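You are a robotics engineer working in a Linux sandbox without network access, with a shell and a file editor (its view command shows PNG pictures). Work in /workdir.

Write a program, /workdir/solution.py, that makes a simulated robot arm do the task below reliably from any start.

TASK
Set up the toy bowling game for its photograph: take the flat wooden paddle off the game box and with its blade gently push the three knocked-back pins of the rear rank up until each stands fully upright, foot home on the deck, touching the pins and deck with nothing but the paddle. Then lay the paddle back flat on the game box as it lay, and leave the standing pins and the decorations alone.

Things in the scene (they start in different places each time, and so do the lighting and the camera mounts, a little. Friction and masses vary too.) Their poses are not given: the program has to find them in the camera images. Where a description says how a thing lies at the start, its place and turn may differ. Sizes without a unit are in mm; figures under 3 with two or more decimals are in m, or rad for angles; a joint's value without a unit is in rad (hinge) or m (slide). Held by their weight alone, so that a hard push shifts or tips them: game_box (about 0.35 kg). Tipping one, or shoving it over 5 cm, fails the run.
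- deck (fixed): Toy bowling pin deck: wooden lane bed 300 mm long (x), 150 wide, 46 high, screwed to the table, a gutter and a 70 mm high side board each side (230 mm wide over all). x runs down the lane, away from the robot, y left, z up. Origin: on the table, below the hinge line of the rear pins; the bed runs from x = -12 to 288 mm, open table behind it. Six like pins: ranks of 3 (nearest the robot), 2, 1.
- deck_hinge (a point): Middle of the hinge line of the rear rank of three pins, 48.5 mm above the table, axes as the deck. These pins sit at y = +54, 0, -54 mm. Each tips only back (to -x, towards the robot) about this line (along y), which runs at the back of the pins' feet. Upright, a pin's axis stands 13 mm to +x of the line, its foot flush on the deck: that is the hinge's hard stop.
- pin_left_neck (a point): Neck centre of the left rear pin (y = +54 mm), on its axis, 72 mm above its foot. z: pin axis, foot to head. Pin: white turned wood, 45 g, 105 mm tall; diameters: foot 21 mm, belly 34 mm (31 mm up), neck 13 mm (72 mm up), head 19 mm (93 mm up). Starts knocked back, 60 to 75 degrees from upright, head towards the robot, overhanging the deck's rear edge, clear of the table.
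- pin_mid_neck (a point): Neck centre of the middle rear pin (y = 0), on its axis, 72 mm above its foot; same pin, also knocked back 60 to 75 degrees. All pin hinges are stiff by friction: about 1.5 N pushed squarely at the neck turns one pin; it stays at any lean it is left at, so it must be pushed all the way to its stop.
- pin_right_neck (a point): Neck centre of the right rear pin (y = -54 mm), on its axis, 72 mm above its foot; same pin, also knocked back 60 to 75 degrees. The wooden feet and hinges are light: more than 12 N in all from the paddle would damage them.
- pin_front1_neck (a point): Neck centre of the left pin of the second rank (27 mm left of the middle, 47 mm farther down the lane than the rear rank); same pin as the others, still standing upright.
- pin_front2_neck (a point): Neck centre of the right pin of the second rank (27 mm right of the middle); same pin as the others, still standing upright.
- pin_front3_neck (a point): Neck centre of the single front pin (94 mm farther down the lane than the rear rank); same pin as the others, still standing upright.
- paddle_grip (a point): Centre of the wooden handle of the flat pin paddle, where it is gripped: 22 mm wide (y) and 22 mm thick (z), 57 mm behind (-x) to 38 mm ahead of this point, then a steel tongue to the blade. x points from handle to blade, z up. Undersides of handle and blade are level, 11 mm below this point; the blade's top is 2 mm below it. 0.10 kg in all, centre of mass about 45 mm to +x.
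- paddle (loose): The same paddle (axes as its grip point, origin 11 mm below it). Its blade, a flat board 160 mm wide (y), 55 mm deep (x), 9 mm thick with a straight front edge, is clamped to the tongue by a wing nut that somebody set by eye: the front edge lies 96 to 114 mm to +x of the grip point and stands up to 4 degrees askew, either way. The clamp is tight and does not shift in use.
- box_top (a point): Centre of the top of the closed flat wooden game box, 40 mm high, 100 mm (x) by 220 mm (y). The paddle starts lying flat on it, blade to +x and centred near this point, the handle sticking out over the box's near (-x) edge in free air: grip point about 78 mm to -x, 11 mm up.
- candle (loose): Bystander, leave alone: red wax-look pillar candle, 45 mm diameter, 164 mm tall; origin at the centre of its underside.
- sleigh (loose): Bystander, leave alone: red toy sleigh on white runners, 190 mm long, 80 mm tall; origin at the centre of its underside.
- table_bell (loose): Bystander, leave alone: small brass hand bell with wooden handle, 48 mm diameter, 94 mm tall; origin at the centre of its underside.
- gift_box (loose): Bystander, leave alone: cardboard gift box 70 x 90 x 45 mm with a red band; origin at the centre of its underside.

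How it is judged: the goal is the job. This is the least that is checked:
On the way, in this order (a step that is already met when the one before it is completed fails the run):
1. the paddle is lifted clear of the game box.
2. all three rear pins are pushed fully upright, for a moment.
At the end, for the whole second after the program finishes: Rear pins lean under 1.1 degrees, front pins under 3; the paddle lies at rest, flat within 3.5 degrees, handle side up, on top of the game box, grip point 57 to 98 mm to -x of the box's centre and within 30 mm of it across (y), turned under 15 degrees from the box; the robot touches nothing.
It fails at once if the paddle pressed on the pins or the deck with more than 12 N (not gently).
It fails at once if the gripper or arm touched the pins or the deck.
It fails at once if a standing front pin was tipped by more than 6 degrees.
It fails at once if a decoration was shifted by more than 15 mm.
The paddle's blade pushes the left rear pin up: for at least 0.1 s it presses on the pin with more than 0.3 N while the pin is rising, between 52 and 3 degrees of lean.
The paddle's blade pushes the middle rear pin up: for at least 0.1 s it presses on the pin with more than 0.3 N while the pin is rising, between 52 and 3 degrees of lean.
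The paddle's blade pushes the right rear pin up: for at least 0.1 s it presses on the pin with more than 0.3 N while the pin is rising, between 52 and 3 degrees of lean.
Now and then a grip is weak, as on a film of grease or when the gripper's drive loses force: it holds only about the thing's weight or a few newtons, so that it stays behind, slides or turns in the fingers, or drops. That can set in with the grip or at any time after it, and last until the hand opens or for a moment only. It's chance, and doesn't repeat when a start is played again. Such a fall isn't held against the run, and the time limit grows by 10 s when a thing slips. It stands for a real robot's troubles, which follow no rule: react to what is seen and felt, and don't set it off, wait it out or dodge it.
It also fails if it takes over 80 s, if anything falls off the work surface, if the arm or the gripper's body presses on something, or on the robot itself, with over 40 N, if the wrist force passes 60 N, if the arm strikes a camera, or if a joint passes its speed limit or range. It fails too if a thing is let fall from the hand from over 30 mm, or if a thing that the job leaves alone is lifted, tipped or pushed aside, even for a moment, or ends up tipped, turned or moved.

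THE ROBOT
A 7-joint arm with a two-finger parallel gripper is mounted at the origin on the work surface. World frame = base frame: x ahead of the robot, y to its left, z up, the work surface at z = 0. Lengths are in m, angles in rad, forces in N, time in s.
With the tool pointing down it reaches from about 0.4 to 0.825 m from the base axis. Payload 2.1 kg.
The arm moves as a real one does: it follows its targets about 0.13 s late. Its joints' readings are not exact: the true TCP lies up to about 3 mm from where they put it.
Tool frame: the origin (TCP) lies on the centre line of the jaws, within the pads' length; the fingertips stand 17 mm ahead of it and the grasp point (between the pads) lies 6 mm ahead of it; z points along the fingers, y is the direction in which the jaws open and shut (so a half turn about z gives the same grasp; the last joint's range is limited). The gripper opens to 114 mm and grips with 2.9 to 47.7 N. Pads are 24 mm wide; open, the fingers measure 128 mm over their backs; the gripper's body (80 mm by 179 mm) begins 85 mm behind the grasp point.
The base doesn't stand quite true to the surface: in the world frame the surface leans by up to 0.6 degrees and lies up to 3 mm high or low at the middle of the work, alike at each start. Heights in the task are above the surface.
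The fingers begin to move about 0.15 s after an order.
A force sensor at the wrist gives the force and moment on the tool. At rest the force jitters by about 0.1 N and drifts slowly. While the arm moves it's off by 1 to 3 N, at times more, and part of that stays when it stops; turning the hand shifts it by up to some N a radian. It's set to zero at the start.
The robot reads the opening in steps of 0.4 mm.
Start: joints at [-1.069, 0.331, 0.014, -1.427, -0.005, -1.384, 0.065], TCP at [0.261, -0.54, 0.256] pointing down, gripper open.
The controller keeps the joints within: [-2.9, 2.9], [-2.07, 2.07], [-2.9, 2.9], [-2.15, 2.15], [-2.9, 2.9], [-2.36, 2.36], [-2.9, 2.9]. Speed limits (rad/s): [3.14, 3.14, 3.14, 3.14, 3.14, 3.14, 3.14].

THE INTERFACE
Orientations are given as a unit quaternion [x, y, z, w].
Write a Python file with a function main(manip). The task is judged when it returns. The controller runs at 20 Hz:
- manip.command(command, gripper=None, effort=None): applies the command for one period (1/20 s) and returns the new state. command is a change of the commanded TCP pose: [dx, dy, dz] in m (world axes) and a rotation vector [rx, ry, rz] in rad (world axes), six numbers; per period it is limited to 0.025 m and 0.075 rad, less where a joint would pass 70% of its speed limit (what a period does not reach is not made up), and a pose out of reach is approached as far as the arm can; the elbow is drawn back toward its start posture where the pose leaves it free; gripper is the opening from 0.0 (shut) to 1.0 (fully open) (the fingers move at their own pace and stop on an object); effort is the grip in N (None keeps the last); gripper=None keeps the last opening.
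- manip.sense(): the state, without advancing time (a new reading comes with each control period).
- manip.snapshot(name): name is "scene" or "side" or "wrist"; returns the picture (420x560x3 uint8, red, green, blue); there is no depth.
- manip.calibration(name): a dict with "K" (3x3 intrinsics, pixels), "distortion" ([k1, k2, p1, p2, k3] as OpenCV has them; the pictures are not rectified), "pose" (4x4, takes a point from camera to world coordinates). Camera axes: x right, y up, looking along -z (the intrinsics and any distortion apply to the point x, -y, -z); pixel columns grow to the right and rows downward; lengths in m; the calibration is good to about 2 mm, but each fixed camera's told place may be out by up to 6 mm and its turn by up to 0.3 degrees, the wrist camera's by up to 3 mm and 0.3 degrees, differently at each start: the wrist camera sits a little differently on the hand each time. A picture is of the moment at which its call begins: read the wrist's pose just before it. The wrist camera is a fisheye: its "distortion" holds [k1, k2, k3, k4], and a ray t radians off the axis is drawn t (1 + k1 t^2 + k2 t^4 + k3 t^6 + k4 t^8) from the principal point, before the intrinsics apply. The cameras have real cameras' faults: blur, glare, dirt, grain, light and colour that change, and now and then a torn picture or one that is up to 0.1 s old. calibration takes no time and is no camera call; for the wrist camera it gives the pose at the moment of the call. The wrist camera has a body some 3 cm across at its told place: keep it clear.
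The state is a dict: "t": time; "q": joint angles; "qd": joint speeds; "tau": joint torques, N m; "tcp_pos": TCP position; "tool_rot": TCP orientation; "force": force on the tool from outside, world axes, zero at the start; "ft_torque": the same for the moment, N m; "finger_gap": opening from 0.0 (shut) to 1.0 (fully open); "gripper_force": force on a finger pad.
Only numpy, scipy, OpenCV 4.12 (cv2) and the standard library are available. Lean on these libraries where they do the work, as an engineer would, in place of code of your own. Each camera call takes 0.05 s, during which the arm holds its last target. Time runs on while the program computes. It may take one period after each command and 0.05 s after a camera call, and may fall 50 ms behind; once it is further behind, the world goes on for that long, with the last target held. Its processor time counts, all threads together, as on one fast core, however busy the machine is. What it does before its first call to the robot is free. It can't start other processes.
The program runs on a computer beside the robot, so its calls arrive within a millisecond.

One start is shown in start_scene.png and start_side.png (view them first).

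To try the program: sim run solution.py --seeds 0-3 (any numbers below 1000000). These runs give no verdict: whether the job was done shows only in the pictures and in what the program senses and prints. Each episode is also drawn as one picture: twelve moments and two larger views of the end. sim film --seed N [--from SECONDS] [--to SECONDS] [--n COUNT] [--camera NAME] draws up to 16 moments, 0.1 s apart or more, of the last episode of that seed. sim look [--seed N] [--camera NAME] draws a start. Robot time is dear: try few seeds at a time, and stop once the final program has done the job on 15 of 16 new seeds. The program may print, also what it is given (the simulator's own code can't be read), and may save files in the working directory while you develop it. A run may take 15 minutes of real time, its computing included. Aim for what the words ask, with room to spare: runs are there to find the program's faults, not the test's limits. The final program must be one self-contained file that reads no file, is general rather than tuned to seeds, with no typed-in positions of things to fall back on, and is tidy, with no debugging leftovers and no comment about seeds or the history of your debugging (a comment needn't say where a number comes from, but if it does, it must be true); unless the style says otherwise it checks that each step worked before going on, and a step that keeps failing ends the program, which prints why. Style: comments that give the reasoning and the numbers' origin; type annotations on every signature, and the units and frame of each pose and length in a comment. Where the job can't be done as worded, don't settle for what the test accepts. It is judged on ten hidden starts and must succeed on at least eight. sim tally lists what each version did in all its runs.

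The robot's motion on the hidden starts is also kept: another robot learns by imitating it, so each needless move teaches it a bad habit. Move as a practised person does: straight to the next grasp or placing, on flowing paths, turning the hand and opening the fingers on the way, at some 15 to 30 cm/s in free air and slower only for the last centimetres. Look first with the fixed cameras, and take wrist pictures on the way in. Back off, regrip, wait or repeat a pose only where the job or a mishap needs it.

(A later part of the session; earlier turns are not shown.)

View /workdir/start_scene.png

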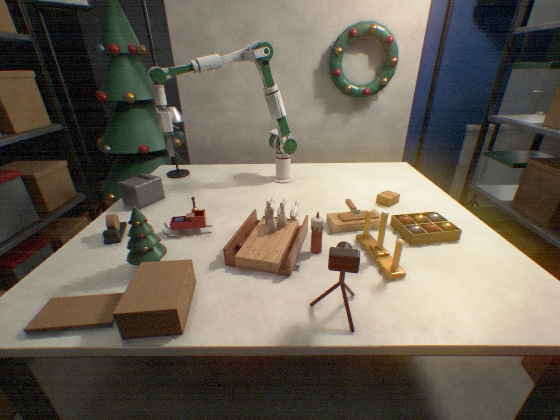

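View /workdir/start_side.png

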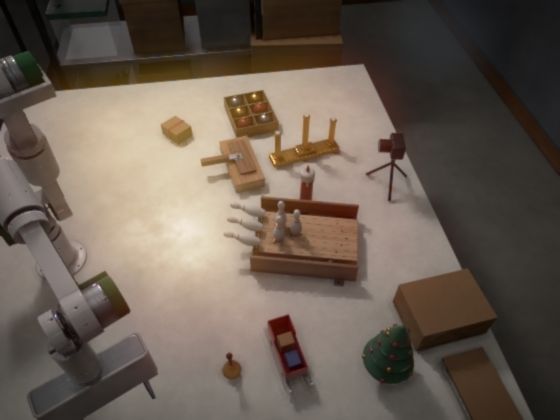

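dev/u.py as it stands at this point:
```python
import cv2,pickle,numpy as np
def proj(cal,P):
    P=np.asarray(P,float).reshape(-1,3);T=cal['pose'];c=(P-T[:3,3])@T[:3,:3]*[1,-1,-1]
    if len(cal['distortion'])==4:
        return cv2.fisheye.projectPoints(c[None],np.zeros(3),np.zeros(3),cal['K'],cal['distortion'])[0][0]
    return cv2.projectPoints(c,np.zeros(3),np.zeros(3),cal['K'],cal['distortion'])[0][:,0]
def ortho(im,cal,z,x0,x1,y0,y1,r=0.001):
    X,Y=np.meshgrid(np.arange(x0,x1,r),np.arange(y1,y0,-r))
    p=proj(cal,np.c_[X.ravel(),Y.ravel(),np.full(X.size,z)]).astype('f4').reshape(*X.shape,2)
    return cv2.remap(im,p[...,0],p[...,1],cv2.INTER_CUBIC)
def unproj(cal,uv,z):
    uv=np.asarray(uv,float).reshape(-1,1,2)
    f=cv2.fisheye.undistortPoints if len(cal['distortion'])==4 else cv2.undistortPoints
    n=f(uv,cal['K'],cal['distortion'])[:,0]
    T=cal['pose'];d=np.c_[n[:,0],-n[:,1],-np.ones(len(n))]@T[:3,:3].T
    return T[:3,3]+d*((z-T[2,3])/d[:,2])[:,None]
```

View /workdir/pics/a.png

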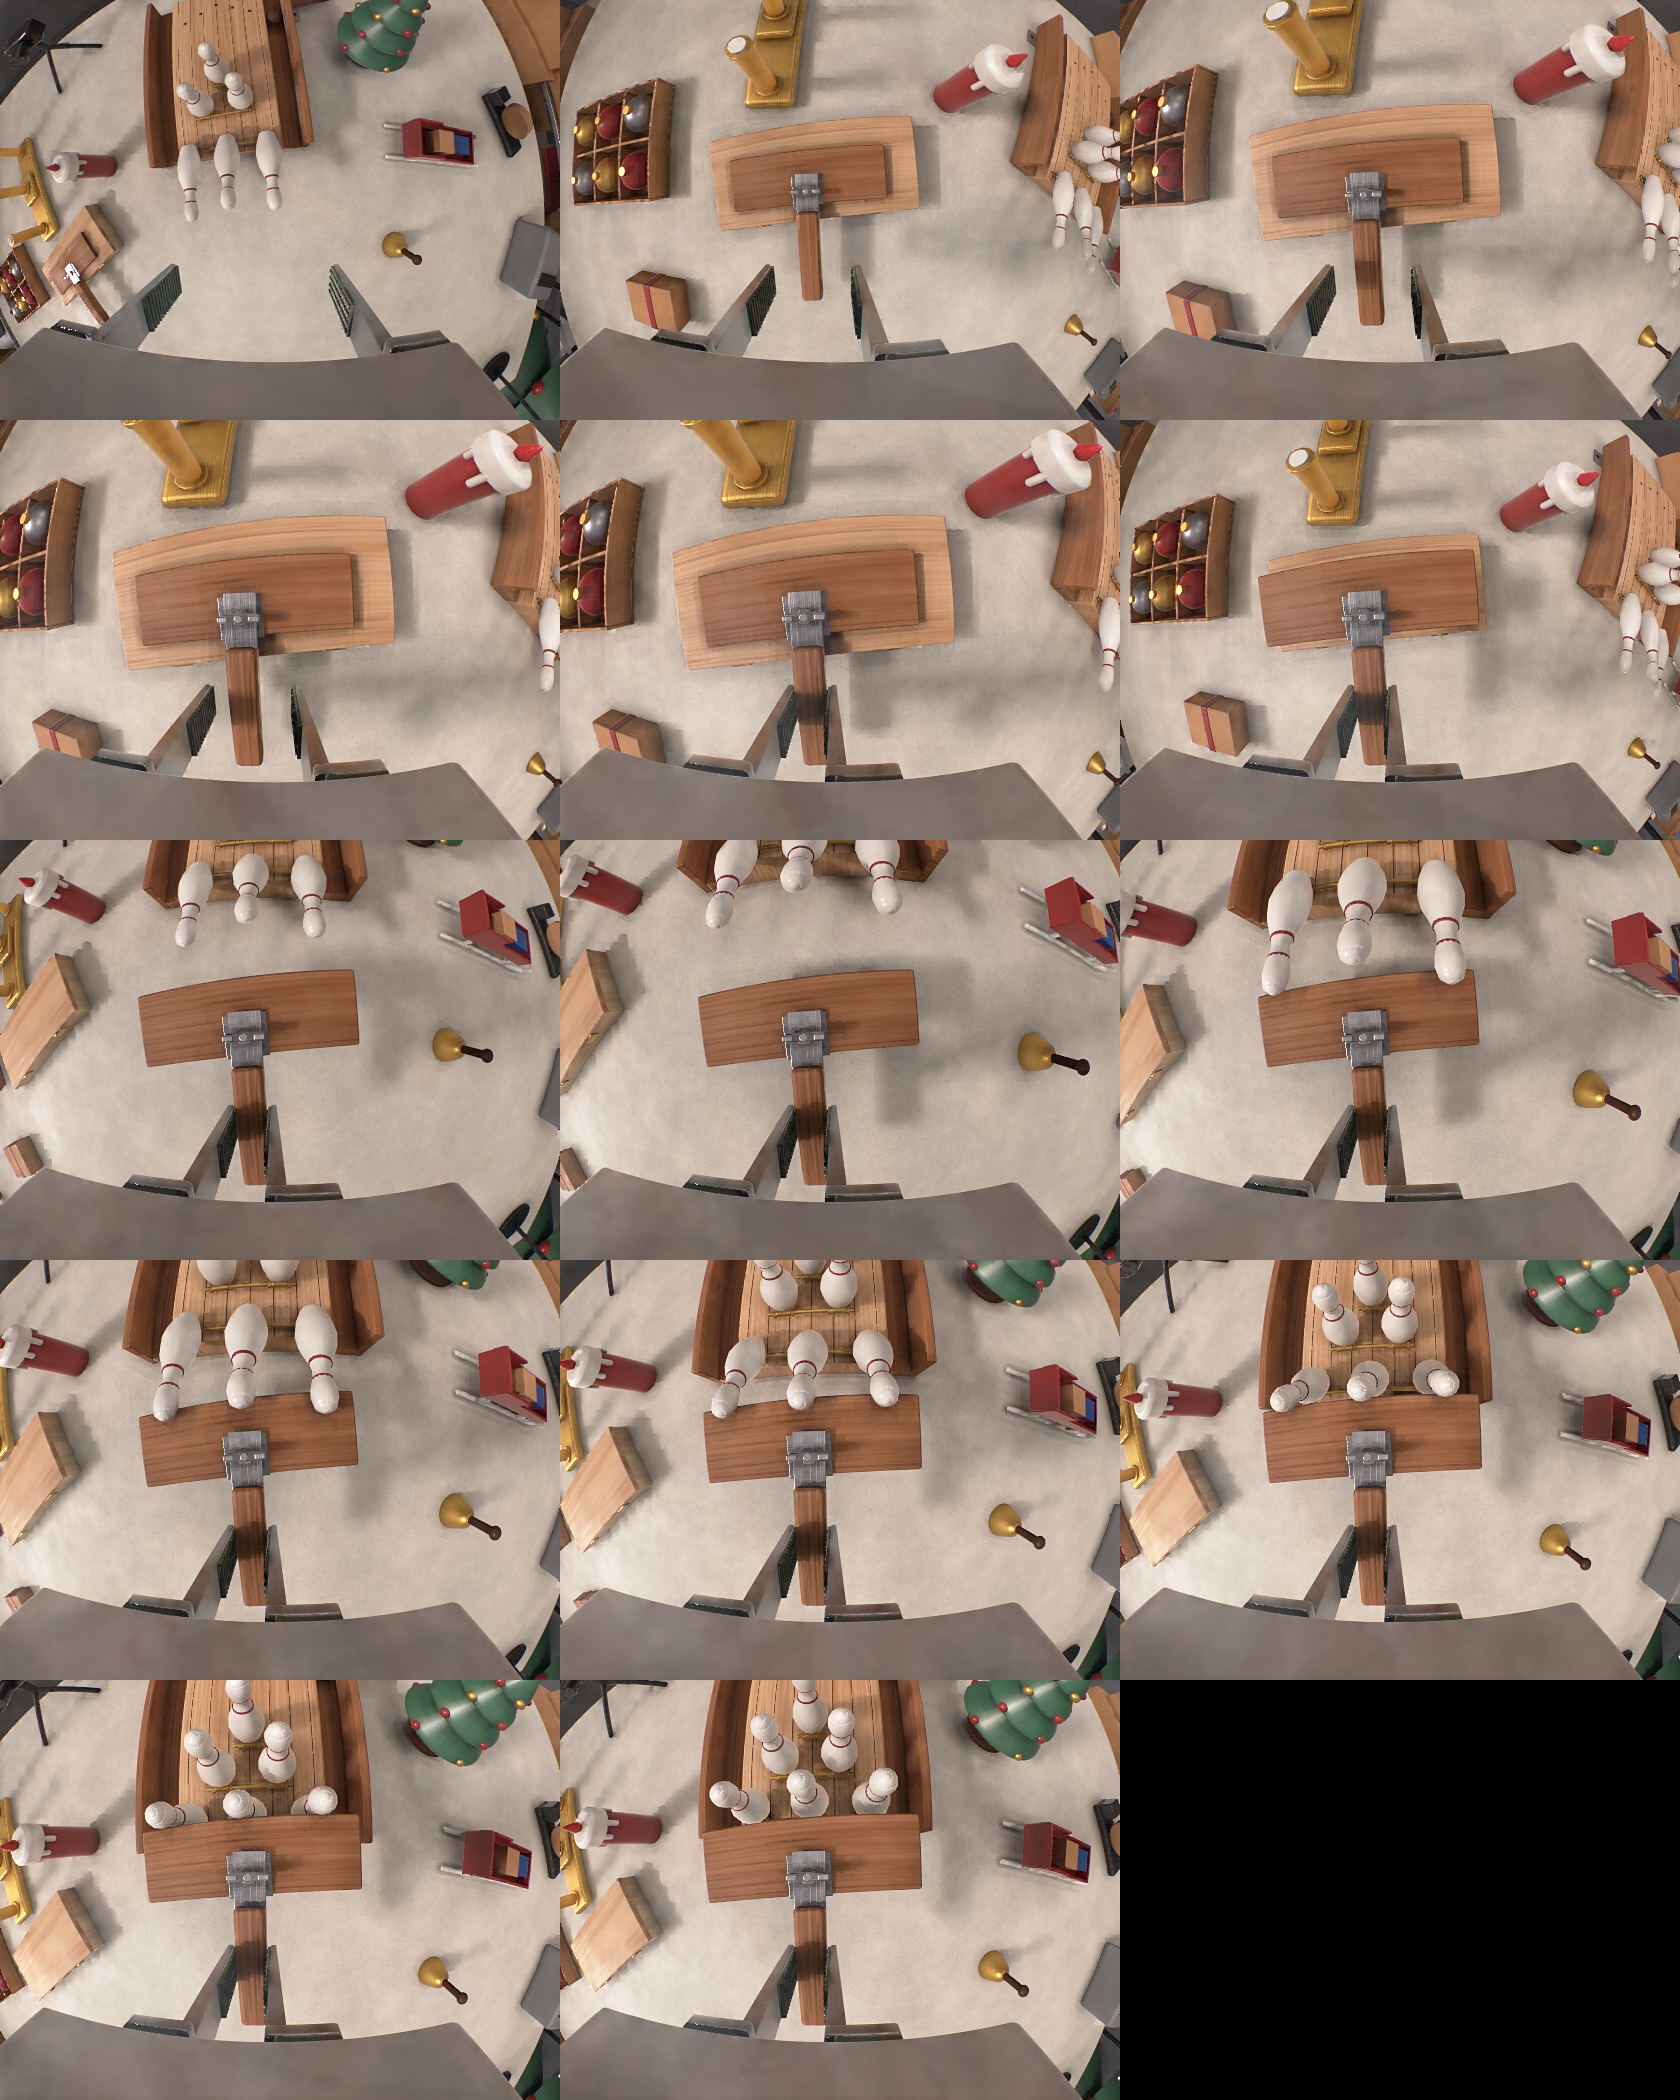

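```bash
cd /workdir; python3 -c "
import sys;sys.path.insert(0,'dev')
from u import *
log,pics=pickle.load(open('data/e0.pkl','rb'))
P={(p['tag'],p['cam']):p for p in pics}
for k,p in P.items():
  if k[1]=='wrist':print(k,p['s']['q'].round(2))
c=lambda t,x0,y0:cv2.resize(P[t,'wrist']['im'][y0:y0+280,x0:x0+320],None,fx=3,fy=3,interpolation=cv2.INTER_CUBIC)
cv2.imwrite('pics/a.png',np.vstack([np.hstack([c('open',95,80),c('back',100,0)]),np.hstack([c('over',90,0),c('under',90,0)])])[...,::-1])
"; (for s in $(seq 10 45); do sim look --seed $s --camera side >/dev/null; done); ls pics | wc -l
```

View /workdir/pics/a.png

```text
('over', 'wrist') [-0.36  0.24  0.26 -1.57 -0.07 -1.34  0.21]
('hover', 'wrist') [ 0.26  0.34  0.27 -1.67 -0.1  -1.14  0.36]
('hover2', 'wrist') [ 0.34  0.4   0.18 -1.71 -0.08 -1.03  0.34]
('open', 'wrist') [ 0.39  0.44  0.12 -1.73 -0.06 -0.97  0.32]
('closed', 'wrist') [ 0.43  0.45  0.07 -1.72 -0.04 -0.98  0.31]
('lift', 'wrist') [ 0.45  0.38  0.04 -1.64 -0.02 -1.12  0.29]
('pre0', 'wrist') [ 0.12  0.18 -0.22 -1.92  0.04 -1.04  0.08]
('pre', 'wrist') [ 0.1   0.25 -0.2  -1.98  0.06 -0.91  0.07]
('under', 'wrist') [ 0.04  0.33 -0.15 -1.88  0.06 -0.93  0.06]
('arc', 'wrist') [-0.03  0.31 -0.08 -1.77  0.03 -1.06  0.08]
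('arcend', 'wrist') [-0.07  0.35 -0.04 -1.66  0.01 -1.12  0.09]
('stop', 'wrist') [-0.1   0.41 -0.01 -1.59  0.   -1.15  0.1 ]
('back', 'wrist') [-0.09  0.37 -0.01 -1.64  0.   -1.13  0.09]
48
```

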